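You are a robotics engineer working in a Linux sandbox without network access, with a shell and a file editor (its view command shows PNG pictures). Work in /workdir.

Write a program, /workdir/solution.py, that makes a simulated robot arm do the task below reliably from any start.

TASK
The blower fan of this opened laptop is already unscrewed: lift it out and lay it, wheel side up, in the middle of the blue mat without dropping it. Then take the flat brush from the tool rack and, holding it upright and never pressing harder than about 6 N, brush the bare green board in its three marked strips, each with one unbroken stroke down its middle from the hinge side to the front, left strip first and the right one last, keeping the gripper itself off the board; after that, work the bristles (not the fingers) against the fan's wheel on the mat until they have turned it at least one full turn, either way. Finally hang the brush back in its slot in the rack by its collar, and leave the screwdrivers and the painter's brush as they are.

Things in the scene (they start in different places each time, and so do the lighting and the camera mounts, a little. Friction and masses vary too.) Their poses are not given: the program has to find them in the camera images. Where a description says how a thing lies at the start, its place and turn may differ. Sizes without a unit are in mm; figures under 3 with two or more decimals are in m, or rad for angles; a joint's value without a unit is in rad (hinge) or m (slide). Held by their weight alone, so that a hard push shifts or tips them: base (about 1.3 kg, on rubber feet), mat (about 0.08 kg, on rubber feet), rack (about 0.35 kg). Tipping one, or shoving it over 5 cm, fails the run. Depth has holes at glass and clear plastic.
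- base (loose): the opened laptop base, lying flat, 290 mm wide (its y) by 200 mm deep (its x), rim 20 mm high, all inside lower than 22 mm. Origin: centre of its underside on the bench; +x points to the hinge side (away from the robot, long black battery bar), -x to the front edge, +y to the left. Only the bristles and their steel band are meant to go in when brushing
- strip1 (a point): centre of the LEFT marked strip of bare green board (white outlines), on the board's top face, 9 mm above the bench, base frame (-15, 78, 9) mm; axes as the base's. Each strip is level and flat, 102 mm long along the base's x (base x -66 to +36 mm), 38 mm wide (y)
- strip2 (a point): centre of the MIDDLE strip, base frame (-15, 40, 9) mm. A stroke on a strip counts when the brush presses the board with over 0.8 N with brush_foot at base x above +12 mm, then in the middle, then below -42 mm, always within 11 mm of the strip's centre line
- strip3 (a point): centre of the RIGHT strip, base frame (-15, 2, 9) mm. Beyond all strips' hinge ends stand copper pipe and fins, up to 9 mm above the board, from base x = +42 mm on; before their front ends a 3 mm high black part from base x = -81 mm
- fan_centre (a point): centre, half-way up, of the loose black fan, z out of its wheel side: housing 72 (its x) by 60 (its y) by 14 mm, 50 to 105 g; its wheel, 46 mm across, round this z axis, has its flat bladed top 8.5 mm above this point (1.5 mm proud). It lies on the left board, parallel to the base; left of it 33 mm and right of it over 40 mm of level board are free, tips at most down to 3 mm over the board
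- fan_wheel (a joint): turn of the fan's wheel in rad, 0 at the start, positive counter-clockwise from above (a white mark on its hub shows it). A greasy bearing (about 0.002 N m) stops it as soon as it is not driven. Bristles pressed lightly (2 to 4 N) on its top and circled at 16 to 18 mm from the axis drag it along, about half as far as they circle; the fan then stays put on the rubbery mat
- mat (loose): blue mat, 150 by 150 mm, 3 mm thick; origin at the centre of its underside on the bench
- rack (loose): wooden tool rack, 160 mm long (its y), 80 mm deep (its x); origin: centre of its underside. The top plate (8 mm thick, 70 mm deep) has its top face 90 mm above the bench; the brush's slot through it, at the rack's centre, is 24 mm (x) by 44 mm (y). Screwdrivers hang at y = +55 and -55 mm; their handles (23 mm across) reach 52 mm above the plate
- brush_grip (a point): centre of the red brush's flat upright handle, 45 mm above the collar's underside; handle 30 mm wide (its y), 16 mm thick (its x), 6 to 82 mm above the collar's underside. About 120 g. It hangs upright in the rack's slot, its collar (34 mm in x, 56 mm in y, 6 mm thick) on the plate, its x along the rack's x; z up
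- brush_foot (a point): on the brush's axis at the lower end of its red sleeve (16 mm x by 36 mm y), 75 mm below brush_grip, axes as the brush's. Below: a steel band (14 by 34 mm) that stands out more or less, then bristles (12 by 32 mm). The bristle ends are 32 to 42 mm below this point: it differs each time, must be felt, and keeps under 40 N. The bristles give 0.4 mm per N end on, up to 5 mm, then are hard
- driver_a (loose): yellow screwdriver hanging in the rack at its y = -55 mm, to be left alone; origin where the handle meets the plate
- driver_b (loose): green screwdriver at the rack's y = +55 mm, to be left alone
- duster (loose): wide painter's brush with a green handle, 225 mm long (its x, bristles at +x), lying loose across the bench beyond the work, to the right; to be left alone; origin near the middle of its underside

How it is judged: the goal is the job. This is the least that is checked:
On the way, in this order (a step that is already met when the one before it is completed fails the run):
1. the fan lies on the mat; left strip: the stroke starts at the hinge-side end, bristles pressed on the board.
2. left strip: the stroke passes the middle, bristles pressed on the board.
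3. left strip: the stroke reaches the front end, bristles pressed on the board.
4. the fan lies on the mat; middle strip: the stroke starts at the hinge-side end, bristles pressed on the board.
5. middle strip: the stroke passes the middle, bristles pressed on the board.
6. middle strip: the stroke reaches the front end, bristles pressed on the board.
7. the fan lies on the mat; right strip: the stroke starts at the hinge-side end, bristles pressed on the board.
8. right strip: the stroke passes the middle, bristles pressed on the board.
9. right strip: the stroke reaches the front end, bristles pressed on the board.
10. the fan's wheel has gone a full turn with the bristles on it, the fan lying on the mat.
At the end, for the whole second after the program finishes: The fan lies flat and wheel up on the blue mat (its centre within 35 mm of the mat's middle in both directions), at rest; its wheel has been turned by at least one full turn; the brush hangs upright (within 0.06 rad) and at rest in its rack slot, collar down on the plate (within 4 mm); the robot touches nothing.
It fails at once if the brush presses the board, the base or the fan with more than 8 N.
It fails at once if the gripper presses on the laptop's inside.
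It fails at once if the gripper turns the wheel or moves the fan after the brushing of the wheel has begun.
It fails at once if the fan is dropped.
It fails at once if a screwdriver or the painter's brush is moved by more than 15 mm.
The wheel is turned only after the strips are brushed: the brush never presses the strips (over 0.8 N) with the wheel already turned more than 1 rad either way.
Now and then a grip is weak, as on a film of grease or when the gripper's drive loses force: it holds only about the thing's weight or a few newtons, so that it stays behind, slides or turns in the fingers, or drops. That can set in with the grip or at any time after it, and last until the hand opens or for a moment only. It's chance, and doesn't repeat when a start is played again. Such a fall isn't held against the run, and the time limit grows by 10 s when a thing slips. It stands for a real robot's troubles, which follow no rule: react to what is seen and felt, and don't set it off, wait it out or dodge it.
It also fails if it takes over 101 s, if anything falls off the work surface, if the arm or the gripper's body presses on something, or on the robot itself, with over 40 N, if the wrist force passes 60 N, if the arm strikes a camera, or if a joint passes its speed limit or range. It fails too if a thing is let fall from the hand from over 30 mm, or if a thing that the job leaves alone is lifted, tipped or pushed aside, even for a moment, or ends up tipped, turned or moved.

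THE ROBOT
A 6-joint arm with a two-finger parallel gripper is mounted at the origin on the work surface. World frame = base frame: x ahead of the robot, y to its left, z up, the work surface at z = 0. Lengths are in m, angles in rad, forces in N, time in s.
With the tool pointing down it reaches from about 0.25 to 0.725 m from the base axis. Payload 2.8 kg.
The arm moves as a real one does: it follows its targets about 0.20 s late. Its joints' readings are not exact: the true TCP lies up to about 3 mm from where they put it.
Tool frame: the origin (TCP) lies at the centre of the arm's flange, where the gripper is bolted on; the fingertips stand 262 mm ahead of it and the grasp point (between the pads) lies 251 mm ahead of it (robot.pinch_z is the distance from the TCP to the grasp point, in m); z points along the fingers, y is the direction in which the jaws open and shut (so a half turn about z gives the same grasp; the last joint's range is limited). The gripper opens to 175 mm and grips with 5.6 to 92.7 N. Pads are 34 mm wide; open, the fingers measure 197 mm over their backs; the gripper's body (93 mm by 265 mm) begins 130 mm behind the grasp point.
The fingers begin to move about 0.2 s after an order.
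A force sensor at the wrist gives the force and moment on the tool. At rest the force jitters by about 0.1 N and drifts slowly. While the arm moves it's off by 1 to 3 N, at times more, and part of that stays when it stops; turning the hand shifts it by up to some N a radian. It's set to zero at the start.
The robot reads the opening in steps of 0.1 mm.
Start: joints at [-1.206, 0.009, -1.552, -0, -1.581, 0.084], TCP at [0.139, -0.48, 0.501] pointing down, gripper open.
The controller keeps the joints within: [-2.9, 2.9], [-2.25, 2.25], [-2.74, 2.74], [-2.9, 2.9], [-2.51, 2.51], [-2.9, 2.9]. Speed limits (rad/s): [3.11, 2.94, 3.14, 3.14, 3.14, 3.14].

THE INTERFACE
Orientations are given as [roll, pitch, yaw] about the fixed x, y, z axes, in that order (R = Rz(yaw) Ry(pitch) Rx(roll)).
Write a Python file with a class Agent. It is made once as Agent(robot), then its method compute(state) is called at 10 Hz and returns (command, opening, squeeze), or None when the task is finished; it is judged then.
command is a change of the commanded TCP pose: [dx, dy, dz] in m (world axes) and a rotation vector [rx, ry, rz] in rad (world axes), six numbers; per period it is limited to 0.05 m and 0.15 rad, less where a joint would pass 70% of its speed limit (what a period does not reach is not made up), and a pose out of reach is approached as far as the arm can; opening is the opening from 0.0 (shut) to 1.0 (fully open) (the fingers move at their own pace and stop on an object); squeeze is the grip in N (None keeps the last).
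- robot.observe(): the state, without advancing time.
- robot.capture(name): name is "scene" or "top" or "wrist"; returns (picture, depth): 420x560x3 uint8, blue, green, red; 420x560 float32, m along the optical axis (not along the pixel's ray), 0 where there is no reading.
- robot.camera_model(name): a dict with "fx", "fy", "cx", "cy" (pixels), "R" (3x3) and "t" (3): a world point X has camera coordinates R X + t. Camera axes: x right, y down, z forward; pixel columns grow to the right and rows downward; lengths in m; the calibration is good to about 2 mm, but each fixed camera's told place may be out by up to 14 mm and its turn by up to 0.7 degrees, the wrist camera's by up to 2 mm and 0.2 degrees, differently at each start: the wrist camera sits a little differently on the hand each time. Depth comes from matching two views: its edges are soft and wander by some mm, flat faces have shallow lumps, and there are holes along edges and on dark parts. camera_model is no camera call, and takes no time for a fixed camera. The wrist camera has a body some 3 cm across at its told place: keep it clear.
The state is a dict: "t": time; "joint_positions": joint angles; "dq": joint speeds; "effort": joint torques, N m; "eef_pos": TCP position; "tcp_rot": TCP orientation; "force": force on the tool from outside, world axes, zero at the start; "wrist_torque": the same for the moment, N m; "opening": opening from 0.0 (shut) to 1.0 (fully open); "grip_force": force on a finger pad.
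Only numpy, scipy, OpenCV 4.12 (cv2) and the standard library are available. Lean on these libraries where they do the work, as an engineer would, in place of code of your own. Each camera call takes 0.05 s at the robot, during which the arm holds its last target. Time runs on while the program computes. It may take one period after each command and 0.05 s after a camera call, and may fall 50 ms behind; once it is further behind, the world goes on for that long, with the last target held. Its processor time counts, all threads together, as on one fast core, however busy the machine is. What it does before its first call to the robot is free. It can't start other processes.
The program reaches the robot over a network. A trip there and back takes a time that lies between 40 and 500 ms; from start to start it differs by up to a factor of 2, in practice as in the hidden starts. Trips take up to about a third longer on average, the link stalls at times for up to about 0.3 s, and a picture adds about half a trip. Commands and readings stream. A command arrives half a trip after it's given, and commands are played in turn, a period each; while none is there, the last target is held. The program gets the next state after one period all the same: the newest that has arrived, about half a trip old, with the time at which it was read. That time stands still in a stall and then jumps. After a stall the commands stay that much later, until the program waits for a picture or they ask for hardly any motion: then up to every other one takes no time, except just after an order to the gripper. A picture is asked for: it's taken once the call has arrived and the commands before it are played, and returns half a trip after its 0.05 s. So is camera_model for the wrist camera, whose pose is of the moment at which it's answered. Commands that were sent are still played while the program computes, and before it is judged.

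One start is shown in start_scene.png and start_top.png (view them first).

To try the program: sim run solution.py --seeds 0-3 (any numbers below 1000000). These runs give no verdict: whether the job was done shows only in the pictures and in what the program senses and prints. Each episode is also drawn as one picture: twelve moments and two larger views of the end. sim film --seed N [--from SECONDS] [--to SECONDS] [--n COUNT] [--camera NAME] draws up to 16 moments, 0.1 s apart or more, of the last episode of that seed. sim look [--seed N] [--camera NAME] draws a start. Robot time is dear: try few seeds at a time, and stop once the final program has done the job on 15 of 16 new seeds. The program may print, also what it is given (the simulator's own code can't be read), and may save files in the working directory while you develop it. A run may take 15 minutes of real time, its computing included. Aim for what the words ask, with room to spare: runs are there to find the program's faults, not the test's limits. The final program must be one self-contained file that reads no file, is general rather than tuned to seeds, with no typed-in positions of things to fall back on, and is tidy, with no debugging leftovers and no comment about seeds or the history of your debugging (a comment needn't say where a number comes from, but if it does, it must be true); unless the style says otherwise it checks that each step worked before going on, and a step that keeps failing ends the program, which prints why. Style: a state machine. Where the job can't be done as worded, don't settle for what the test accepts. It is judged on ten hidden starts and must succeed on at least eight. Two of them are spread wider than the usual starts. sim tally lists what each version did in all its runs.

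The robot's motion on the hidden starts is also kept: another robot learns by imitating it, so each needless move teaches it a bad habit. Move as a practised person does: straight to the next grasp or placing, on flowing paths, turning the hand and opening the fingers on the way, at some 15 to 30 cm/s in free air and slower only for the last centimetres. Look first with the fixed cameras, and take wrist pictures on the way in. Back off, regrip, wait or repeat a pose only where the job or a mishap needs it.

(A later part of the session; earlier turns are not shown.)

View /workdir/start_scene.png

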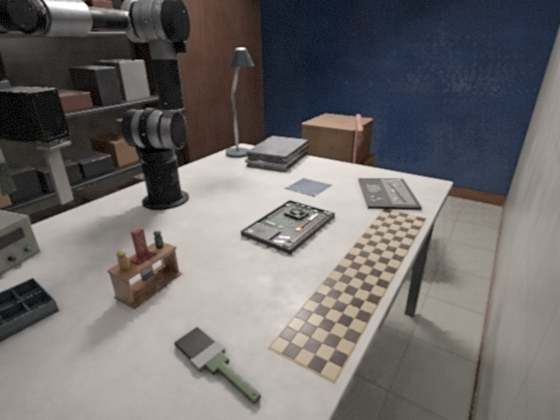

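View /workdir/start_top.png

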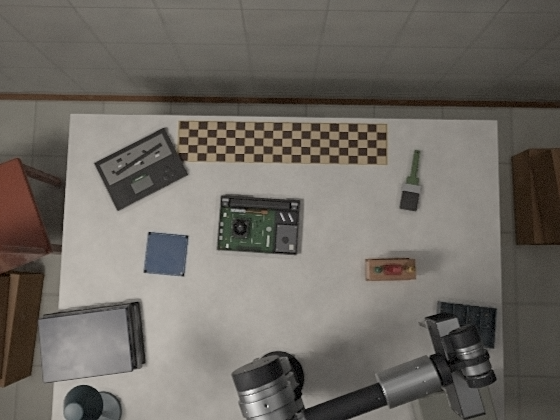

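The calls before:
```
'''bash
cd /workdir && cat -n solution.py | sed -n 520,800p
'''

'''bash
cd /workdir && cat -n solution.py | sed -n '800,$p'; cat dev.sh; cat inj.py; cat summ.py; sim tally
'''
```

```text
   520	    return False
   521	
   522	
   523	class Arm:
   524	    """Moves the hand frame: origin between the fingertips, z up the fingers, y along the jaws' travel.
   525	
   526	    `pos` and `rot` are its target, `seen_pos` and `seen_rot` its last reading.
   527	    The motion methods are generators that yield one command per period.
   528	    """
   529	
   530	    def __init__(self, robot):
   531	        self.robot = robot
   532	        self.history = []
   533	        self.held_width = self.on_loss = self.gripped_at = None
   534	        self.faltered = False  # whether the grip has been weak since the last picture
   535	        self.load_pos = None  # where the last load left the fingers
   536	        self.update(robot.observe())
   537	        self.pos, self.rot = self.seen_pos, self.seen_rot
   538	        self.jaws, self.squeeze = self.gap, None
   539	        self.lens = robot.camera_model("wrist")
   540	        R, t = np.asarray(self.lens["R"]), np.asarray(self.lens["t"])
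   541	        self.camera_rot = self.rot.inv().as_matrix() @ R.T
   542	        self.camera_pos = self.rot.inv().apply(-R.T @ t - self.pos)
   543	        self.camera_checked = False
   544	
   545	    def update(self, state):
   546	        self.time = state["t"]
   547	        self.seen_rot = Rotation.from_euler("xyz", state["tcp_rot"]) * FLIP
   548	        self.seen_pos = state["eef_pos"] - self.seen_rot.apply(FINGER_LENGTH * UP)
   549	        self.force = state["force"][2]
   550	        self.gap = state["opening"] * FULL_OPENING
   551	        self.grip_force = state["grip_force"]
   552	        self.faltered = self.faltered or self.grip_is_weak()
   553	        if not self.history or self.time > self.history[-1].t:
   554	            self.history.append(Reading(self.time, self.seen_pos, self.force))
   555	
   556	    def grip_is_weak(self):
   557	        settled = self.held_width is not None and self.time > self.gripped_at + 0.15
   558	        return settled and self.grip_force < 0.9 * self.squeeze
   559	
   560	    def has_faltered(self):
   561	        return self.faltered
   562	
   563	    def go(self, pos, rot=None):
   564	        """The command that takes the target to this pose; first checks that the load is still held."""
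   565	        if self.held_width is not None and self.gap < self.held_width - 4 * MM:
   566	            self.held_width, self.load_pos = None, self.seen_pos
   567	            raise Mishap("the load has left the fingers", self.on_loss)
   568	        rot = self.rot if rot is None else rot
   569	        stretch = shoulder_to_wrist(pos, rot)
   570	        pos = pos - stretch * max(1 - WRIST_RANGE[1] / np.linalg.norm(stretch), 0.0)
   571	        shift = pos + rot.apply(FINGER_LENGTH * UP) - self.pos - self.rot.apply(FINGER_LENGTH * UP)
   572	        turn = (rot * self.rot.inv()).as_rotvec()
   573	        self.pos, self.rot = pos, rot
   574	        return np.r_[shift, turn], float(np.clip(self.jaws / FULL_OPENING, 0, 1)), self.squeeze
   575	
   576	    def halt(self):
   577	        """The command that calls off a descent: the target goes back up to the last reading."""
   578	        return self.go(self.pos + np.clip(self.seen_pos[2] + MM - self.pos[2], 0, 30 * MM) * UP)
   579	
   580	    def wait(self, seconds, until=never):
   581	        for _ in range(round(seconds / DT)):
   582	            if until():
   583	                return
   584	            yield self.go(self.pos)
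   585	
   586	    def glide(self, legs, rot=None, turn_from=0, turn_to=None, jaws=None, push_limit=np.inf, stop=never):
   587	        """Follow the legs, turning between the given corners and setting the jaws as the turn begins.
   588	
   589	        Returns False, short of the end, once stop() holds or the hand is pushed up by over push_limit.
   590	        """
   591	        first, rest_force = self.rot, self.force
   592	        swing = np.zeros(3) if rot is None else (rot * first.inv()).as_rotvec()
   593	        turn_to = len(legs) if turn_to is None else turn_to
   594	        least_time = 0.0
   595	        for _ in range(2):
   596	            points, covered = timed_path(self.pos, legs, least_time=least_time)
   597	            turning = np.cumsum((covered > turn_from) & (np.r_[0.0, covered[:-1]] < turn_to))
   598	            least_time = 1.5 * np.linalg.norm(swing) / TURN_RATE * len(points) / max(turning[-1], 1)
   599	        for point, u in zip(points, turning / max(turning[-1], 1)):
   600	            if stop() or self.force - rest_force > push_limit:
   601	                yield self.halt()
   602	                return False
   603	            if jaws is not None and u > 0:
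   604	                self.jaws = jaws
   605	            yield self.go(point, Rotation.from_rotvec(swing * u * u * (3 - 2 * u)) * first)
   606	        return True
   607	
   608	    def grip(self, width, squeeze, on_loss):
   609	        """Close on a thing of this width. Missing it, or losing it later, leads to the state on_loss."""
   610	        yield from self.wait(0.2)
   611	        self.jaws, self.squeeze = 0.0, squeeze
   612	        yield from self.wait(2.0, lambda: self.gap < width - 4 * MM or (self.gap < width + MM and self.grip_force > 3))
   613	        if abs(self.gap - width) > 3 * MM:
   614	            yield from self.release(self.gap + 14 * MM)
   615	            raise Mishap("the fingers have not closed on the thing", on_loss)
   616	        self.held_width, self.on_loss, self.gripped_at, self.faltered = width, on_loss, self.time, False
   617	
   618	    def release(self, jaws):
   619	        self.held_width, self.load_pos, self.jaws = None, self.seen_pos, jaws
   620	        clear = min(self.gap + 3 * MM, jaws - MM)
   621	        yield from self.wait(2.0, lambda: self.gap > clear)
   622	
   623	    def look(self, settle=SETTLE):
   624	        """Let the arm come to rest and take a wrist picture; the first one calibrates on the fingers."""
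   625	        yield from self.wait(settle)
   626	        self.faltered = False
   627	        picture, depth = self.robot.capture("wrist")
   628	        self.update(self.robot.observe())
   629	        if settle and self.force < 3 and np.linalg.norm(self.seen_pos - self.pos) > 5 * MM:  # late or fallen short
   630	            yield from self.wait(1.0, lambda: np.linalg.norm(self.seen_pos - self.pos) < MM)
   631	            picture, depth = self.robot.capture("wrist")
   632	            self.update(self.robot.observe())
   633	            self.pos, self.rot = self.seen_pos, self.seen_rot
   634	        if not self.camera_checked:
   635	            self.camera_pos = self.camera_pos - finger_offset(self.in_hand(self.view(picture, depth)), self.gap)
   636	            self.camera_checked = True
   637	        return self.view(picture, depth)
   638	
   639	    def view(self, picture, depth):
   640	        R = (self.seen_rot.as_matrix() @ self.camera_rot).T
   641	        eye = self.seen_pos + self.seen_rot.apply(self.camera_pos)
   642	        return View(picture, depth, dict(self.lens, R=R, t=-R @ eye))
   643	
   644	    def in_hand(self, view):
   645	        """The picture just taken, in the hand's frame."""
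   646	        return view.reframed(self.seen_pos, self.seen_rot)
   647	
   648	
   649	class Touch:
   650	    """Finds a level surface with the bristles and keeps them pressed on it.
   651	
   652	    `level` is the hand's height at first touch. Each reading of height and force gives it anew,
   653	    whatever the reading's age, so the link's delay cannot make the pressing oscillate.
   654	    """
   655	
   656	    LEAD = 1.8 * MM  # how far the target may run ahead of the readings; this bounds the force
   657	    FEEL_SPEED = 6 * MM
   658	    SHORTFALL = 0.4 * MM  # the moving arm stays about this much above its target
   659	    MOST_DRIFT = 1.5 * MM
   660	    FIRM = 5.0
   661	
   662	    def __init__(self, arm):
   663	        self.arm = arm
   664	        self.level = self.first_level = None
   665	        self.zero = 0.0
   666	        self.used = 0
   667	
   668	    def feel(self, depth, slant, in_air, stop):
   669	        """Descend until the bristles touch; False if they don't.
   670	
   671	        `slant` is the sideways travel per unit of descent. Slanting the way the brush will go on
   672	        keeps the joints from reversing under load, which would make the hand dip.
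   673	        `in_air` is a rough reading of the force with the brush hanging free.
   674	        """
   675	        arm = self.arm
   676	        yield from arm.wait(2.0, lambda: stop() or np.linalg.norm(arm.seen_pos - arm.pos) < 1.2 * MM)
   677	        if stop() or arm.force - in_air > 2.0:  # it may be pressing already, so there is no zero to be had
   678	            yield arm.halt()
   679	            return False
   680	        bottom, first = arm.pos[2] - depth, len(arm.history) - 1
   681	        for _ in range(round(15 / DT)):
   682	            if arm.seen_pos[2] < bottom or stop():
   683	                break
   684	            forces = [reading.force for reading in arm.history[first:]]
   685	            self.zero = np.median(forces[:max(len(forces) - 3, 3)])
   686	            force = arm.force - self.zero
   687	            if force > 1.5 or (force > 0.8 and forces[-2] - self.zero > 0.3):
   688	                self.level = self.first_level = arm.seen_pos[2] + force * BRISTLE_GIVE
   689	                self.used = len(arm.history)
   690	                return True
   691	            lowest = arm.seen_pos[2] + max(force, 0) * BRISTLE_GIVE - self.LEAD
   692	            yield arm.go(arm.pos + np.clip(arm.pos[2] - lowest, 0, self.FEEL_SPEED * DT) * (slant - UP))
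   693	        return False
   694	
   695	    def follow(self, legs, acceleration):
   696	        """Follow legs whose heights count from the level; returns the share done before any slip."""
   697	        arm = self.arm
   698	        points, _ = timed_path(arm.pos - (self.level - self.SHORTFALL) * UP, legs, acceleration)
   699	        for done, point in enumerate(points):
   700	            for reading in arm.history[self.used:]:
   701	                force = reading.force - self.zero
   702	                error = reading.pos[2] + force * BRISTLE_GIVE - self.level
   703	                if force > self.FIRM:
   704	                    self.level += 0.6 * error
   705	                elif reading.pos[2] < self.level - 0.5 * MM:
   706	                    self.level += 0.2 * error
   707	            self.used = len(arm.history)
   708	            if arm.faltered or abs(self.level - self.first_level) > self.MOST_DRIFT:
   709	                yield arm.go(arm.pos + max(self.level - self.first_level, 0.5 * MM) * UP)
   710	                return done / len(points)
   711	            yield arm.go(point + (self.level - self.SHORTFALL) * UP)
   712	        return 1.0
   713	
   714	
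   715	# --------------------------------------------------------------------------- the job
   716	
   717	FAN_SQUEEZE = 35.0
   718	FAN_JAWS = FAN_SIZE[1] + 18 * MM
   719	TIPS_OVER_BOARD = 5.5 * MM
   720	BRUSH_SQUEEZE = 60.0
   721	BRUSH_JAWS = HANDLE_SIZE[1] + 14 * MM
   722	GOOD_SEAT = Seat(-(COLLAR_TOP + 3.5 * MM) * UP, 0.0, 1)
   723	FALLEN_TILTS = (1.05, 1.2, 1.35, 1.5)  # between the fingers and a brush picked up lying, best first
   724	CLEAR_OF_RACK = PLATE_Z + HANDLE_TOP - COLLAR_BOTTOM + 35 * MM
   725	
   726	STROKE_FORCE = 3.0
   727	STROKE_SPEED = 0.06
   728	STROKE_FROM, STROKE_TO = 46 * MM, -47 * MM  # along a strip, from its centre
   729	STROKE_CORE = 30 * MM  # within this of the centre the bristles must press without a break
   730	
   731	WHEEL_FORCE = 2.5
   732	CIRCLE_RADIUS = 17 * MM
   733	CIRCLE_SPEED = 0.04
   734	WHEEL_DRAG = 0.42  # turns of the wheel per circle, roughly
   735	WHEEL_TURNS = 1.08
   736	# Joint friction makes the hand dip just past the circle's outermost point and rise past its innermost.
   737	REVERSAL_DIP, REVERSAL_LAG = 0.5 * MM, 0.5
   738	
   739	MOST_MISHAPS = 4  # per state
   740	
   741	
   742	class Agent:
   743	    """A state machine: each state is a generator that yields commands and returns the next state."""
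   744	
   745	    def __init__(self, robot):
   746	        self.robot = robot
   747	        self.arm = Arm(robot)
   748	        self.touch = Touch(self.arm)
   749	        self.strips = self.mat = self.rack = None
   750	        self.fan = self.fan_grasp = None
   751	        self.brush = self.fallen_grasp = None
   752	        self.seat = GOOD_SEAT
   753	        self.bristles = BRISTLE_RANGE
   754	        self.strips_done = 0
   755	        self.sense = 1.0
   756	        self.mark = None
   757	        self.circled = self.turned = 0.0
   758	        self.commands = self.run()
   759	
   760	    def compute(self, state):
   761	        self.arm.update(state)
   762	        return next(self.commands, None)
   763	
   764	    def run(self):
   765	        state, mishaps = self.survey, {}
   766	        while state:
   767	            try:
   768	                state = yield from state()
   769	            except Mishap as mishap:
   770	                name = state.__name__
   771	                mishaps[name] = mishaps.get(name, 0) + 1
   772	                if mishap.state is None or mishaps[name] > MOST_MISHAPS:
   773	                    print(f"{self.arm.time:.1f} s: giving up in {name}: {mishap}")
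   774	                    return
   775	                print(f"{self.arm.time:.1f} s: in {name}: {mishap}; going to {mishap.state.__name__}")
   776	                state = mishap.state
   777	        print(f"{self.arm.time:.1f} s: done; the wheel has made {self.turned:.2f} turns")
   778	
   779	    def next_brushing(self):
   780	        """The state that goes on with the job once the brush is in the hand."""
   781	        if self.strips_done < len(STRIP_YS):
   782	            return self.feel_board
   783	        return self.feel_wheel if self.turned < WHEEL_TURNS else self.hang_brush
   784	
   785	    def top_view(self):
   786	        return View(*self.robot.capture("top"), self.robot.camera_model("top"))
   787	
   788	    # ---- the fan
   789	
   790	    def survey(self):
   791	        found = locate_all(self.top_view())
   792	        if found is None or min(spot.score for spot in found) < 0.3:
   793	            yield from self.arm.wait(DT)
   794	            raise Mishap("the laptop, the mat or the rack is not in the top picture", self.survey)
   795	        laptop, self.mat, self.rack = found
   796	        self.strips = laptop._replace(pos=laptop.at(STRIP_X, STRIP_YS[1]))
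   797	        return self.find_laptop
   798	
   799	    def find_laptop(self):
   800	        arm = self.arm
```

```text
   800	        arm = self.arm
   801	        over = at_height(self.strips.at(-25 * MM, 20 * MM), 120 * MM)
   802	        yield from arm.glide(self.past_rack(arm.pos, over), about_z(self.strips.yaw), jaws=FAN_JAWS)
   803	        view = yield from arm.look()
   804	        strips = locate_strips(view, self.strips)
   805	        if strips.score < 0.45:
   806	            raise Mishap("the strips' outlines are not seen", self.find_laptop)
   807	        shift = strips.pos - self.strips.pos
   808	        self.mat, self.rack = (spot._replace(pos=spot.pos + shift) for spot in (self.mat, self.rack))
   809	        self.strips = strips
   810	        fan = locate_fan(view, strips.at(0, 20 * MM, FAN_HEIGHT), 50 * MM, spread(strips.yaw, 0.2, 0.05))
   811	        if fan.score < 0.5:
   812	            raise Mishap("the fan is not seen on the board", self.find_laptop)
   813	        self.fan_grasp = fan.at(z=TIPS_OVER_BOARD - FAN_HEIGHT), about_z(fan.yaw), FAN_SIZE[1], FAN_JAWS
   814	        return self.grasp_fan
   815	
   816	    def grasp_fan(self):
   817	        tips, rot, width, jaws = self.fan_grasp
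   818	        yield from self.reach(tips, rot, jaws, 45 * MM)
   819	        yield from self.arm.grip(width, FAN_SQUEEZE, self.recover_fan)
   820	        return self.lay_fan
   821	
   822	    def lay_fan(self):
   823	        arm = self.arm
   824	        yaw, width = yaw_of(arm.rot), arm.held_width
   825	        if apart(arm.pos, self.mat.pos) > 20 * MM or arm.pos[2] < 35 * MM:
   826	            height = max(arm.pos[2] + 35 * MM, 50 * MM)
   827	            legs = [Leg(at_height(arm.pos, height), BRISK, 15 * MM), Leg(at_height(self.mat.pos, height))]
   828	            yield from arm.glide(legs, about_z(yaw), turn_from=1)
   829	        view = yield from arm.look()
   830	        mat = locate_mat(view, self.mat)
   831	        held = locate_loose_fan(arm.in_hand(view), 8 * MM * UP, 30 * MM)
   832	        if mat.score < 0.2 or held is None:
   833	            raise Mishap("the mat or the fan in the hand is not seen", self.lay_fan)
   834	        self.mat = mat
   835	        normal = held[1].apply(UP)
   836	        tilt = np.arctan2(normal[0], normal[2])
   837	        rot = about_z(yaw) * about_y(-tilt)
   838	        tips = mat.at(z=FAN_HEIGHT) - rot.apply(held[0])
   839	        tips[2] = max(tips[2], mat.pos[2] + MM + PAD_WIDTH / 2 * abs(np.sin(tilt)))
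   840	        legs = [Leg(tips + 8 * MM * UP, BRISK, 5 * MM), Leg(tips, CAREFUL / 2)]
   841	        yield from arm.glide(legs, rot, turn_to=1, push_limit=8.0)
   842	        yield from arm.wait(0.2)
   843	        yield from arm.release(width + 18 * MM)
   844	        view = yield from arm.look(settle=0)
   845	        self.fan = locate_fan(view, mat.at(z=FAN_HEIGHT), 25 * MM, spread(yaw + yaw_of(held[1]), 0.2, 0.05))
   846	        if self.fan.score < 0.45 or apart(self.fan.pos, mat.pos) > 20 * MM:
   847	            raise Mishap("the fan does not lie in the middle of the mat", self.recover_fan)
   848	        return self.find_brush
   849	
   850	    def recover_fan(self):
   851	        """Look for the fan where it was lost, and choose the grasp with most room for the fingers."""
   852	        arm = self.arm
   853	        for height in (130 * MM, 200 * MM):
   854	            yield from self.look_over(arm.load_pos, height, FAN_JAWS)
   855	            view = yield from arm.look()
   856	            found = locate_loose_fan(view, at_height(arm.load_pos, 25 * MM), height)
   857	            if found is not None:
   858	                break
   859	        else:
   860	            raise Mishap("no fan is seen lying wheel up")
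   861	        top, rot = found
   862	        if apart(top, self.mat.pos) < 15 * MM and rot.apply(UP)[2] > np.cos(0.05):
   863	            self.fan = Spot(top, yaw_of(rot))
   864	            return self.find_brush
   865	        grasps = []
   866	        for quarter, width in enumerate(FAN_SIZE[::-1]):
   867	            yaw = yaw_of(rot) + quarter * np.pi / 2
   868	            hand = rot * about_z(nearest(yaw, bearing(top), np.pi) - yaw_of(rot))
   869	            for along in (0.0, -12 * MM, 12 * MM):
   870	                origin, jaws = top + hand.apply([along, 0.0, 0.0]), width + 12 * MM
   871	                floor = finger_floor(view, origin, hand, width, jaws)
   872	                depth = min(-floor - 3 * MM, FAN_HEIGHT - TIPS_OVER_BOARD)
   873	                merit = min(depth, 7 * MM) - 0.1 * abs(along) - quarter * 0.5 * MM
   874	                grasps.append((merit, (origin - hand.apply(depth * UP), hand, width, jaws)))
   875	        merit, self.fan_grasp = max(grasps, key=lambda grasp: grasp[0])
   876	        if merit < 1.5 * MM:
   877	            arm.load_pos = top
   878	            raise Mishap("there is no room for the fingers beside the fan", self.recover_fan)
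   879	        return self.grasp_fan
   880	
   881	    # ---- taking the brush
   882	
   883	    def find_brush(self):
   884	        arm = self.arm
   885	        over = at_height(self.rack.at(-25 * MM), CLEAR_OF_RACK)
   886	        lifted = at_height(arm.pos, max(arm.pos[2], 60 * MM))
   887	        legs = [Leg(lifted, FAST, 30 * MM)] + self.past_rack(lifted, over)
   888	        yield from arm.glide(legs, about_z(self.rack.yaw), turn_from=1, jaws=BRUSH_JAWS)
   889	        if not (yield from self.see_brush_hanging()):
   890	            raise Mishap("the brush is not seen in the rack", self.find_brush)
   891	        return self.grasp_brush
   892	
   893	    def see_brush_hanging(self):
   894	        """Take a wrist picture; True if it shows the brush upright in the slot, its collar on the plate."""
   895	        view = yield from self.arm.look()
   896	        rack = locate_rack(view, self.rack)
   897	        if rack.score < 0.45:
   898	            return False
   899	        self.rack, foot = rack, rack.at(z=-COLLAR_BOTTOM)
   900	        self.brush = locate_upright_brush(view, foot, [rack.yaw])
   901	        return self.brush.score > 0.45 and apart(self.brush.pos, foot) < 8 * MM and self.brush.pos[2] < foot[2] + 3 * MM
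   902	
   903	    def grasp_brush(self):
   904	        tips = self.brush.pos - GOOD_SEAT.foot
   905	        yield from self.reach(tips, about_z(self.brush.yaw), BRUSH_JAWS, HANDLE_TOP - COLLAR_TOP + 15 * MM)
   906	        yield from self.arm.grip(HANDLE_SIZE[1], BRUSH_SQUEEZE, self.recover_brush)
   907	        self.seat = GOOD_SEAT
   908	        return self.next_brushing()
   909	
   910	    def see_brush_held(self, settle=SETTLE):
   911	        """Take a wrist picture and measure the brush's seat; returns the picture and whether it is firm."""
   912	        arm, before = self.arm, self.seat
   913	        view = yield from arm.look(settle)
   914	        tilts = before.tilt + np.array([0.0, -0.3, 0.3, -0.7, 0.7])
   915	        seat = fit_brush(arm.in_hand(view), 110 * MM, before.across, tilts)
   916	        if seat is None:
   917	            view = yield from arm.look()
   918	            seat = fit_brush(arm.in_hand(view), 110 * MM, before.across, tilts)
   919	        if seat is None:
   920	            raise Mishap("the brush is not seen in the hand")
   921	        self.seat = seat
   922	        if abs(seat.foot[2] - before.foot[2]) > 1.2 * MM:
   923	            self.bristles = BRISTLE_RANGE
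   924	        square = np.linalg.norm(seat.foot - GOOD_SEAT.foot) < 15 * MM and abs(seat.tilt) < 0.08
   925	        return view, square and not arm.grip_is_weak()
   926	
   927	    def upright(self, yaw):
   928	        """The hand's turn that holds the brush upright at this yaw."""
   929	        return about_z(yaw - self.seat.twist) * about_y(-self.seat.tilt)
   930	
   931	    def hand_for(self, foot, yaw):
   932	        """The hand's position that puts the upright brush's foot at this point."""
   933	        return foot - self.upright(yaw).apply(self.seat.foot)
   934	
   935	    def feel_surface(self, point, yaw, slant, wary=True):
   936	        """Bring the bristles down to a surface, starting over this point of it; True if they touch it.
   937	
   938	        If wary, a faltering grip ends the descent, as the brush may then hang lower than was seen.
   939	        """
   940	        arm = self.arm
   941	        shortest, longest = self.bristles
   942	        stop = arm.has_faltered if wary else never
   943	        in_air = np.median([reading.force for reading in arm.history[-12:]])
   944	        hover = self.hand_for(point + (longest + 2 * MM) * UP, yaw)
   945	        legs = [Leg(hover + 12 * MM * UP, BRISK, 6 * MM)] if arm.pos[2] > hover[2] + 15 * MM else []
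   946	        if not (yield from arm.glide(legs + [Leg(hover, CAREFUL)], self.upright(yaw), turn_to=1, stop=stop)):
   947	            return False
   948	        return (yield from self.touch.feel(longest - shortest + 5 * MM, slant, in_air, stop))
   949	
   950	    # ---- the strips
   951	
   952	    def on_strip(self, index, along):
   953	        return self.strips.at(along, STRIP_YS[index] - STRIP_YS[1])
   954	
   955	    def feel_board(self):
   956	        arm, yaw = self.arm, self.strips.yaw
   957	        start = self.on_strip(self.strips_done, STROKE_FROM)
   958	        over = self.hand_for(start + (BRISTLE_RANGE[1] + 48 * MM) * UP, yaw)
   959	
   960	        def weak_in_slot():
   961	            return arm.grip_is_weak() and apart(arm.pos, self.rack.pos) < 10 * MM
   962	
   963	        if not (yield from arm.glide(self.carry(over), self.upright(yaw), turn_from=1, stop=weak_in_slot)):
   964	            raise Mishap("the grip has gone weak", self.hang_brush)
   965	        _, firm = yield from self.see_brush_held(settle=0)
   966	        if not firm:
   967	            raise Mishap("the brush is not held firmly", self.regrip_brush)
   968	        if not (yield from self.feel_surface(start, yaw, about_z(yaw).apply([-0.6, 0, 0]))):
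   969	            self.bristles = BRISTLE_RANGE
   970	            raise Mishap("the board is not felt", self.regrip_brush)
   971	        length = self.touch.level - self.hand_for(start, yaw)[2]
   972	        self.bristles = (length - 1.5 * MM, length + 1.5 * MM)
   973	        return self.stroke
   974	
   975	    def stroke(self):
   976	        arm, touch, index = self.arm, self.touch, self.strips_done
   977	        sunk = -STROKE_FORCE * BRISTLE_GIVE
   978	
   979	        def point(strip, along, height):
   980	            return at_height(self.hand_for(self.on_strip(strip, along), self.strips.yaw), height)
   981	
   982	        def along(pos):
   983	            return Spot(point(index, 0, 0), self.strips.yaw).local(pos)[0]
   984	
   985	        first = len(arm.history)
   986	        landed = along(arm.pos) - (6 * MM if arm.pos[2] > touch.level else 2 * MM)
   987	        legs = [Leg(point(index, landed, sunk), 0.014, 1.5 * MM),
   988	                Leg(point(index, landed - 4 * MM, sunk), 0.025),
   989	                Leg(point(index, STROKE_TO, sunk), STROKE_SPEED, 2 * MM),
   990	                Leg(point(index, STROKE_TO - 7 * MM, 8 * MM), STROKE_SPEED)]
   991	        if (yield from touch.follow(legs, 0.15)) < 1:
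   992	            raise Mishap("the brush is slipping", self.regrip_brush)
   993	        yield from arm.wait(1.0, lambda: along(arm.seen_pos) < -STROKE_CORE)
   994	        begun = first + int(np.argmax([along(reading.pos) for reading in arm.history[first:]]))
   995	        forces = [r.force - touch.zero for r in arm.history[begun:] if abs(along(r.pos)) < STROKE_CORE]
   996	        if len(forces) < 3 or np.convolve(forces, [0.5, 0.5], "valid").min() < 1.2:
   997	            raise Mishap("the bristles have left the board in mid-stroke", self.regrip_brush)
   998	        self.strips_done += 1
   999	        if self.strips_done == len(STRIP_YS):
  1000	            return self.feel_wheel
  1001	        legs = [Leg(point(index + 1, STROKE_FROM - 25 * MM, touch.level + 10 * MM), 0.2, 15 * MM),
  1002	                Leg(point(index + 1, STROKE_FROM, touch.level + 3 * MM), BRISK)]
  1003	        if not (yield from arm.glide(legs, stop=arm.has_faltered)):
  1004	            raise Mishap("the grip has gone weak", self.regrip_brush)
  1005	        return self.stroke
  1006	
  1007	    # ---- the wheel
  1008	
  1009	    def on_circle(self, angle):
  1010	        """A point of the wheel's top; with the brush at angle 0 the camera sees the hub."""
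  1011	        offset = about_z(self.strips.yaw + self.sense * angle).apply([-CIRCLE_RADIUS, 0.0, WHEEL_PROUD])
  1012	        return self.fan.pos + offset
  1013	
  1014	    def read_wheel(self, view):
  1015	        """Find the fan on the mat and add the mark's turn since the last picture; False if they are not seen."""
  1016	        fan = locate_fan(view, self.fan.pos, 20 * MM, spread(self.fan.yaw, 0.2, 0.05))
  1017	        mark = locate_mark(view, fan.at(z=WHEEL_PROUD)) if fan.score > 0.35 else None
  1018	        if mark is None:
  1019	            return False
  1020	        if abs(self.mat.local(fan.pos)[:2]).max() > 33 * MM:
  1021	            raise Mishap("the fan has left the middle of the mat")
  1022	        self.fan, mark = fan, self.sense * (mark - fan.yaw) / (2 * np.pi)
  1023	        if self.mark is not None:
  1024	            self.turned += nearest(mark - self.mark, WHEEL_DRAG * self.circled, 1.0)
  1025	        self.mark, self.circled = mark, 0.0
  1026	        return True
  1027	
  1028	    def feel_wheel(self):
  1029	        arm, yaw = self.arm, self.strips.yaw
  1030	        if self.mark is None:
  1031	            self.sense = 1.0 if bearing(self.fan.pos) < yaw else -1.0  # so that the brush sets off outwards
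  1032	        over = self.hand_for(self.fan.pos + about_z(yaw).apply([-35 * MM, 0, BRISTLE_RANGE[1] + 30 * MM]), yaw)
  1033	        yield from arm.glide(self.carry(over), self.upright(yaw), turn_from=1)
  1034	        view, firm = yield from self.see_brush_held()
  1035	        if not firm:
  1036	            raise Mishap("the brush is not held firmly", self.regrip_brush)
  1037	        if not self.read_wheel(view):
  1038	            raise Mishap("the fan's wheel is not seen", self.feel_wheel)
  1039	        if self.turned >= WHEEL_TURNS:
  1040	            return self.hang_brush
  1041	        slant = about_z(yaw).apply([0.0, -self.sense, 0.0]) * (1.0 if self.bristles != BRISTLE_RANGE else 0.5)
  1042	        if not (yield from self.feel_surface(self.on_circle(0) - 4 * MM * slant, yaw, slant)):
  1043	            self.bristles = BRISTLE_RANGE
  1044	            raise Mishap("the wheel is not felt", self.regrip_brush)
  1045	        return self.turn_wheel
  1046	
  1047	    def turn_wheel(self):
  1048	        circles = int(np.ceil((WHEEL_TURNS - self.turned) / WHEEL_DRAG))
  1049	        legs = []
  1050	        for angle in np.linspace(0, 2 * np.pi * circles, 18 * circles + 1)[1:]:
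  1051	            point = self.on_circle(angle)
  1052	            past_outermost = self.sense * (bearing(point - self.fan.pos) - bearing(self.fan.pos))
< truncated lines 254-278 >
...locate_rack(view, self.rack)
  1078	        if rack.score > 0.4 and apart(rack.pos, self.rack.pos) > 2 * MM:
  1079	            self.rack, yaw = rack, rack.yaw
  1080	        seat = self.hand_for(self.rack.at(z=-COLLAR_BOTTOM), yaw)
  1081	        legs = [Leg(at_height(seat, max(min(arm.pos[2] - 10 * MM, seat[2] + 82 * MM), seat[2] + 9 * MM)), BRISK, 4 * MM),
  1082	                Leg(seat + 8 * MM * UP, 0.1), Leg(seat, CAREFUL / 2)]
  1083	        pushed = not (yield from arm.glide(legs, self.upright(yaw), turn_to=1, push_limit=6.0))
  1084	        if pushed and arm.pos[2] > seat[2] + 4 * MM:
  1085	            yield from arm.glide([Leg(arm.pos + 10 * MM * UP, BRISK)])
  1086	            raise Mishap("the brush does not go into the slot", self.hang_brush)
  1087	        yield from arm.wait(0.2)
  1088	        if self.turned < WHEEL_TURNS:
  1089	            return (yield from self.take_again(BRUSH_JAWS))
  1090	        yield from arm.release(BRUSH_JAWS)
  1091	        yield from arm.glide([Leg(at_height(arm.pos, CLEAR_OF_RACK))])
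  1092	        if not (yield from self.see_brush_hanging()):
  1093	            raise Mishap("the brush does not hang in its slot", self.recover_brush)
  1094	        return None
  1095	
  1096	    # ---- when the brush slips or falls
  1097	
  1098	    def regrip_brush(self):
  1099	        """Stand the brush on the board or on the wheel, let go, and take it again squarely."""
  1100	        arm = self.arm
  1101	        faltered = arm.faltered
  1102	        _, firm = yield from self.see_brush_held()
  1103	        if faltered and firm:  # the weakness has passed and left the brush fit for work
  1104	            return self.next_brushing()
  1105	        shortest, longest = self.bristles
  1106	        end = arm.pos + arm.rot.apply(self.seat.foot - about_y(self.seat.tilt).apply(longest * UP))
  1107	        if self.mark is None and apart(end, self.strips.pos) < apart(end, self.fan.pos):
  1108	            x, y, _ = self.strips.local(end)
  1109	            point = self.strips.at(np.clip(x, -50 * MM, STROKE_FROM), np.clip(y, -40 * MM, 40 * MM))
  1110	        else:
  1111	            share = min(12 * MM / max(apart(end, self.fan.pos), MM), 1.0)
  1112	            point = at_height(self.fan.pos + share * (end - self.fan.pos), self.fan.pos[2] + WHEEL_PROUD)
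  1113	        yaw = yaw_of(arm.rot) + self.seat.twist
  1114	        if end[2] < point[2] + 2 * MM:  # it may be standing already, and may not follow the hand up
  1115	            longest += max(end[2] - point[2] + 2 * MM, shortest - longest) - 2 * MM
  1116	            self.bristles = (shortest, longest + MM)
  1117	        yield from self.feel_surface(point, yaw, np.zeros(3), wary=False)
  1118	        self.bristles = BRISTLE_RANGE
  1119	        yield from self.see_brush_held()
  1120	        return (yield from self.take_again(COLLAR_SIZE[1] + 8 * MM))
  1121	
  1122	    def take_again(self, jaws):
  1123	        """Let go of the brush where it stands or hangs, and close on it squarely."""
  1124	        arm = self.arm
  1125	        foot, yaw = arm.pos + arm.rot.apply(self.seat.foot), yaw_of(arm.rot) + self.seat.twist
  1126	        yield from arm.release(jaws)
  1127	        yield from arm.glide([Leg(foot - GOOD_SEAT.foot + 4 * MM * UP, 0.08)], about_z(yaw))
  1128	        if self.seat.across != GOOD_SEAT.across:
  1129	            yield from arm.glide([Leg(arm.pos + MM * UP)], about_z(nearest(yaw + np.pi / 2, bearing(foot), np.pi)))
  1130	        yield from arm.wait(0.2)
  1131	        yield from arm.grip(HANDLE_SIZE[1], BRUSH_SQUEEZE, self.recover_brush)
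  1132	        self.seat = GOOD_SEAT
  1133	        return self.next_brushing()
  1134	
  1135	    def recover_brush(self):
  1136	        """Look for the brush where it was lost: it hangs in the rack, stands or lies."""
  1137	        arm = self.arm
  1138	        looked_at = self.rack.pos if apart(arm.load_pos, self.rack.pos) < 40 * MM else arm.load_pos
  1139	        yield from self.look_over(looked_at, 240 * MM, BRUSH_JAWS)
  1140	        view = yield from arm.look()
  1141	        points = red_patch(view)
  1142	        in_view = points is not None and len(points) > 150
  1143	        points = points if in_view else red_patch(self.top_view())
  1144	        if points is None:
  1145	            raise Mishap("the brush is not seen")
  1146	        arm.load_pos = np.median(points, axis=0)
  1147	        if not in_view or apart(arm.load_pos, looked_at) > 140 * MM:
  1148	            raise Mishap("the brush has fallen too far off to be seen well", self.recover_brush)
  1149	        top = np.median(points[points[:, 2] > np.percentile(points[:, 2], 90)], axis=0)
  1150	        if top[2] > 135 * MM:
  1151	            in_rack = apart(top, self.rack.pos) < 15 * MM
  1152	            if in_rack and self.turned >= WHEEL_TURNS and (yield from self.see_brush_hanging()):
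  1153	                return None
  1154	            yaws = spread(self.rack.yaw, 0.2, 0.04) if in_rack else spread(bearing(top), np.pi / 2, 0.06)
  1155	            self.brush = locate_upright_brush(view, top - HANDLE_TOP * UP, yaws)
  1156	            if self.brush.score < 0.45:
  1157	                raise Mishap("the brush leans and cannot be taken", self.recover_brush)
  1158	            return self.grasp_brush
  1159	        found = locate_lying_brush(view, points)
  1160	        if found is None:
  1161	            raise Mishap("the fallen brush's pose is not clear", self.recover_brush)
  1162	        frame, lying = found
  1163	        width = HANDLE_SIZE[lying.across]
  1164	        for tilt in np.sign(lying.tilt) * np.array(FALLEN_TILTS):
  1165	            hand = about_z(frame.yaw) * about_y(lying.tilt - tilt)
  1166	            if WRIST_RANGE[0] < np.linalg.norm(shoulder_to_wrist(frame.pos, hand)) < WRIST_RANGE[1] - 40 * MM:
  1167	                break
  1168	        grasps = []
  1169	        for along in COLLAR_TOP + np.array([45, 35, 55, 27]) * MM:
  1170	            origin = frame.at(*(lying.foot + about_y(lying.tilt).apply(along * UP)))
  1171	            depth = min(-finger_floor(view, origin, hand, width, width + 14 * MM) - 3 * MM, 6 * MM)
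  1172	            seat = Seat(depth * UP - about_y(tilt).apply(along * UP), tilt, lying.across)
  1173	            grasps.append((min(depth, -2 * MM), (origin - hand.apply(depth * UP), hand, seat)))
  1174	        merit, self.fallen_grasp = max(grasps, key=lambda grasp: grasp[0])
  1175	        if merit < -9 * MM:
  1176	            raise Mishap("there is no room for the fingers beside the brush", self.recover_brush)
  1177	        return self.pick_up_brush
  1178	
  1179	    def pick_up_brush(self):
  1180	        """Take the lying brush with a leaning hand and swing it upright over the next work."""
  1181	        arm = self.arm
  1182	        tips, rot, self.seat = self.fallen_grasp
  1183	        width = HANDLE_SIZE[self.seat.across]
  1184	        yield from self.reach(tips, rot, width + 14 * MM, 60 * MM)
  1185	        yield from arm.grip(width, BRUSH_SQUEEZE, self.recover_brush)
  1186	        stand = self.strips.pos if self.strips_done < len(STRIP_YS) else self.fan.pos
  1187	        # The hand will lean across the arm, where the wrist is free, and away from a rack nearby.
  1188	        if apart(stand, self.rack.pos) < 0.45:
  1189	            side = np.copysign(1.0, (bearing(self.rack.pos) - bearing(stand)) * self.seat.tilt)
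  1190	        else:
  1191	            side = np.copysign(1.0, yaw_of(rot) - bearing(tips))
  1192	        yaw = bearing(stand) + side * np.pi / 2
  1193	        over = self.hand_for(stand + (BRISTLE_RANGE[1] + 40 * MM) * UP, yaw)
  1194	        high = max(over[2], CLEAR_OF_RACK + 60 * MM if apart(tips, self.rack.pos) < 0.2 else 0.0)
  1195	        legs = [Leg(at_height(tips, high), BRISK, 30 * MM), Leg(at_height(over, high), BRISK)]
  1196	        yield from arm.glide(legs, about_z(0.65 * (yaw - yaw_of(rot))) * rot, turn_from=1)
  1197	        yield from arm.glide([Leg(over + MM * UP, BRISK)], self.upright(yaw))
  1198	        return self.regrip_brush
  1199	
  1200	    # ---- paths
  1201	
  1202	    def reach(self, tips, rot, jaws, standoff):
  1203	        """Bring the open fingers to a grasp, the last stretch along their own length."""
  1204	        back = rot.apply(UP)
  1205	        legs = [Leg(tips + standoff * back, FAST, 12 * MM), Leg(tips + 10 * MM * back, BRISK), Leg(tips, CAREFUL)]
  1206	        if not (yield from self.arm.glide(legs, rot, turn_to=1, jaws=jaws, push_limit=12.0)):
  1207	            raise Mishap("the fingers have met something on the way in")
  1208	
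  1209	    def look_over(self, point, height, jaws):
  1210	        """Raise the empty hand to where its camera sees all round a point."""
  1211	        arm = self.arm
  1212	        yield arm.halt()
  1213	        lifted = at_height(arm.pos, max(arm.pos[2] + 5 * MM, height))
  1214	        yaw = np.clip(yaw_of(arm.rot), -0.5, 0.5)
  1215	        over = at_height(point - about_z(yaw).apply([60 * MM, 0.0, 0.0]), height)
  1216	        yield from arm.glide([Leg(lifted, FAST, 20 * MM), Leg(over)], about_z(yaw), turn_from=1, jaws=jaws)
  1217	
  1218	    def past_rack(self, start, goal, height=CLEAR_OF_RACK, margin=150 * MM):
  1219	        """Legs to the goal that keep the hand at this height while it passes near the rack."""
  1220	        line = np.linspace(start, goal, 60)
  1221	        near = np.flatnonzero(apart(line, self.rack.pos) < margin)
  1222	        vias = [line[i] for i in np.unique(near[[0, -1]]) if 0 < i < len(line) - 1] if near.size else []
  1223	        return [Leg(at_height(via, height), FAST, 50 * MM) for via in vias if via[2] < height] + [Leg(goal)]
  1224	
  1225	    def carry(self, goal):
  1226	        """Legs that take the brush straight up, then clear of the laptop and the screwdrivers to the goal."""
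  1227	        start = self.arm.pos
  1228	        hang = BRISTLE_RANGE[1] - self.seat.foot[2]
  1229	        high = PLATE_Z + DRIVER_HEIGHT + hang + 15 * MM
  1230	        if apart(start, self.rack.pos) < 40 * MM:  # leave beside the screwdriver, in case the brush has slid
  1231	            x, y, _ = np.sign(self.rack.local(goal))
  1232	            beside = at_height(self.rack.at(45 * MM * x, 40 * MM * y), high)
  1233	            return [Leg(at_height(start, high), 0.2, 30 * MM), Leg(beside, FAST, 30 * MM), Leg(goal)]
  1234	        lifted = at_height(start, max(start[2] + MM, hang + 50 * MM))
  1235	        legs = [Leg(lifted, 0.2, 20 * MM)]
  1236	        if apart(goal, self.rack.pos) < 40 * MM:
  1237	            above = at_height(goal, high)
  1238	            return legs + self.past_rack(lifted, above, high, 110 * MM)[:-1] + [Leg(above, FAST, 20 * MM), Leg(goal, BRISK)]
  1239	        return legs + self.past_rack(lifted, goal, high, 110 * MM)
#!/bin/bash
# dev.sh TAG SEEDS [extra.py]
cd /workdir; (cat solution.py; echo "TAG='$1'; SAVE_OFTEN=${OFTEN:-0}"; cat devtail.py; [ -n "$3" ] && cat $3) > dev.py; sim run dev.py --seeds $2

_A2=Agent
class Agent(_A2):
    """INJ: list of (state, seconds after entering, kind, periods); one is claimed per episode"""
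    plan=None; left=None; fake=False
    def compute(s,st):
        if s.fake:
            if s.arm.held_width is None: s.fake=False
            else: st=dict(st,grip_force=st['grip_force']*.5)
        c=super().compute(st)
        if s.plan is None:
            import os
            for i,p in enumerate(INJ):
                try: os.mkdir('/workdir/d/claim_%s_%d'%(TAG,i))
                except OSError: continue
                s.plan=p; print('inject',p); break
        if c is not None and s.left is None and s.last==s.plan[0] and st['t']-s.states[-1][0]>=s.plan[1]:
            s.left=s.plan[3]; s.fake=s.plan[2]=='fake'
        if c is not None and s.left and s.plan[2]=='drop':
            s.left-=1; return c[0],((s.arm.held_width or .03)+.003)/.175,c[2]
        return c
from u import *
import sys
for f in sys.argv[1:]:
    o=pickle.load(open(f,'rb')); L=o['log']; print('==',f,'end %.1f'%L[-1]['st']['t'])
    sc=[(n[7:],round(r[2],2)) for n,r in o['notes'] if isinstance(r,tuple) and len(r)==3 and n not in('locate_all','fit_brush')]; print('  ',' '.join('%s:%.2f'%x for x in sc))
    print('   held',[(tuple((r[0][::2]*1e3).round(1).tolist()),round(r[1],3)) if r else None for n,r in o['notes'] if n=='fit_brush'])
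    print('   marks',[None if r is None else round(r,2) for n,r in o['notes'] if n=='locate_mark'],'fing',[r*1e3 for n,r in o['notes'] if n=='finger_offset'])
    st=[r for n,r in o['notes'] if n=='locate_strips']
    if not st: continue
    c,yaw,_=st[-1]; runs=[];cur=[]
    for l in L:
        if l['name'] in('stroke','feel_wheel','feel_board') and l['level'] and l['seen'][2]<l['level']+.0005:
            b=Ro.from_rotvec([0,0,-yaw]).apply(l['seen']-c)*1e3; cur.append((b[0]-15,b[1]+40,l['st']['force'][2]-l['zero']))
        elif cur: runs.append(np.array(cur)); cur=[]
    for r in runs:
        if abs(r[0,0])>80 or abs(r[0,1]-40)>60: continue
        k=np.flatnonzero(r[:,2]>1.2)
        if not len(k): print('   no press'); continue
        q=r[k[0]:k[-1]+1]; m=q[(q[:,0]<14)&(q[:,0]>-48)]
        if len(m): print('   stroke x %.0f..%.0f y %.1f..%.1f  F min %.1f mean %.1f max %.1f'%(q[0,0],q[-1,0],q[:,1].min(),q[:,1].max(),m[:,2].min(),m[:,2].mean(),r[:,2].max()))
    F=np.array([l['st']['force'][2]-l['zero'] for l in L if l['name']=='turn_wheel'])
    if len(F)>10: print('   wheel F min %.1f mean %.1f max %.1f'%(F[8:].min(),F.mean(),F.max()))
    g=[(round(l['st']['t'],1),round(l['st']['grip_force']),round(l['st']['opening']*175,1)) for a,l in zip(L,L[1:]) if abs(a['st']['grip_force']-l['st']['grip_force'])>3]; print('   grip',g)
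version 1, probe.py: 4 runs, on seeds 0-3; peak wrist force 0 N, highest fall 0 mm, largest shift of a thing to be left alone 0 mm
version 2, probe2.py: 2 runs, on seeds 1-2; peak wrist force 2 N, highest fall 0 mm, largest shift of a thing to be left alone 0 mm
version 3, dev.py: 1 runs, on seeds 1; peak wrist force 7 N, highest fall 0 mm, largest shift of a thing to be left alone 0 mm
version 4, dev.py: 6 runs, on seeds 2-7; peak wrist force 5 N, highest fall 0 mm, largest shift of a thing to be left alone 0 mm
version 5, dev.py: 6 runs, on seeds 8-13; peak wrist force 8 N, highest fall 0 mm, largest shift of a thing to be left alone 0 mm
version 6, dev.py: 3 runs, on seeds 14-16; peak wrist force 5 N, highest fall 87 mm, largest shift of a thing to be left alone 0 mm
version 7, dev.py: 8 runs, on seeds 17-24; peak wrist force 23 N, highest fall 128 mm, largest shift of a thing to be left alone 0 mm
version 8, dev.py: 1 runs, on seeds 24; peak wrist force 3 N, highest fall 124 mm, largest shift of a thing to be left alone 0 mm
version 9, dev.py: 4 runs, on seeds 25-28; peak wrist force 46 N, highest fall 105 mm, largest shift of a thing to be left alone 0 mm
The program as it stands hasn't run.
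```

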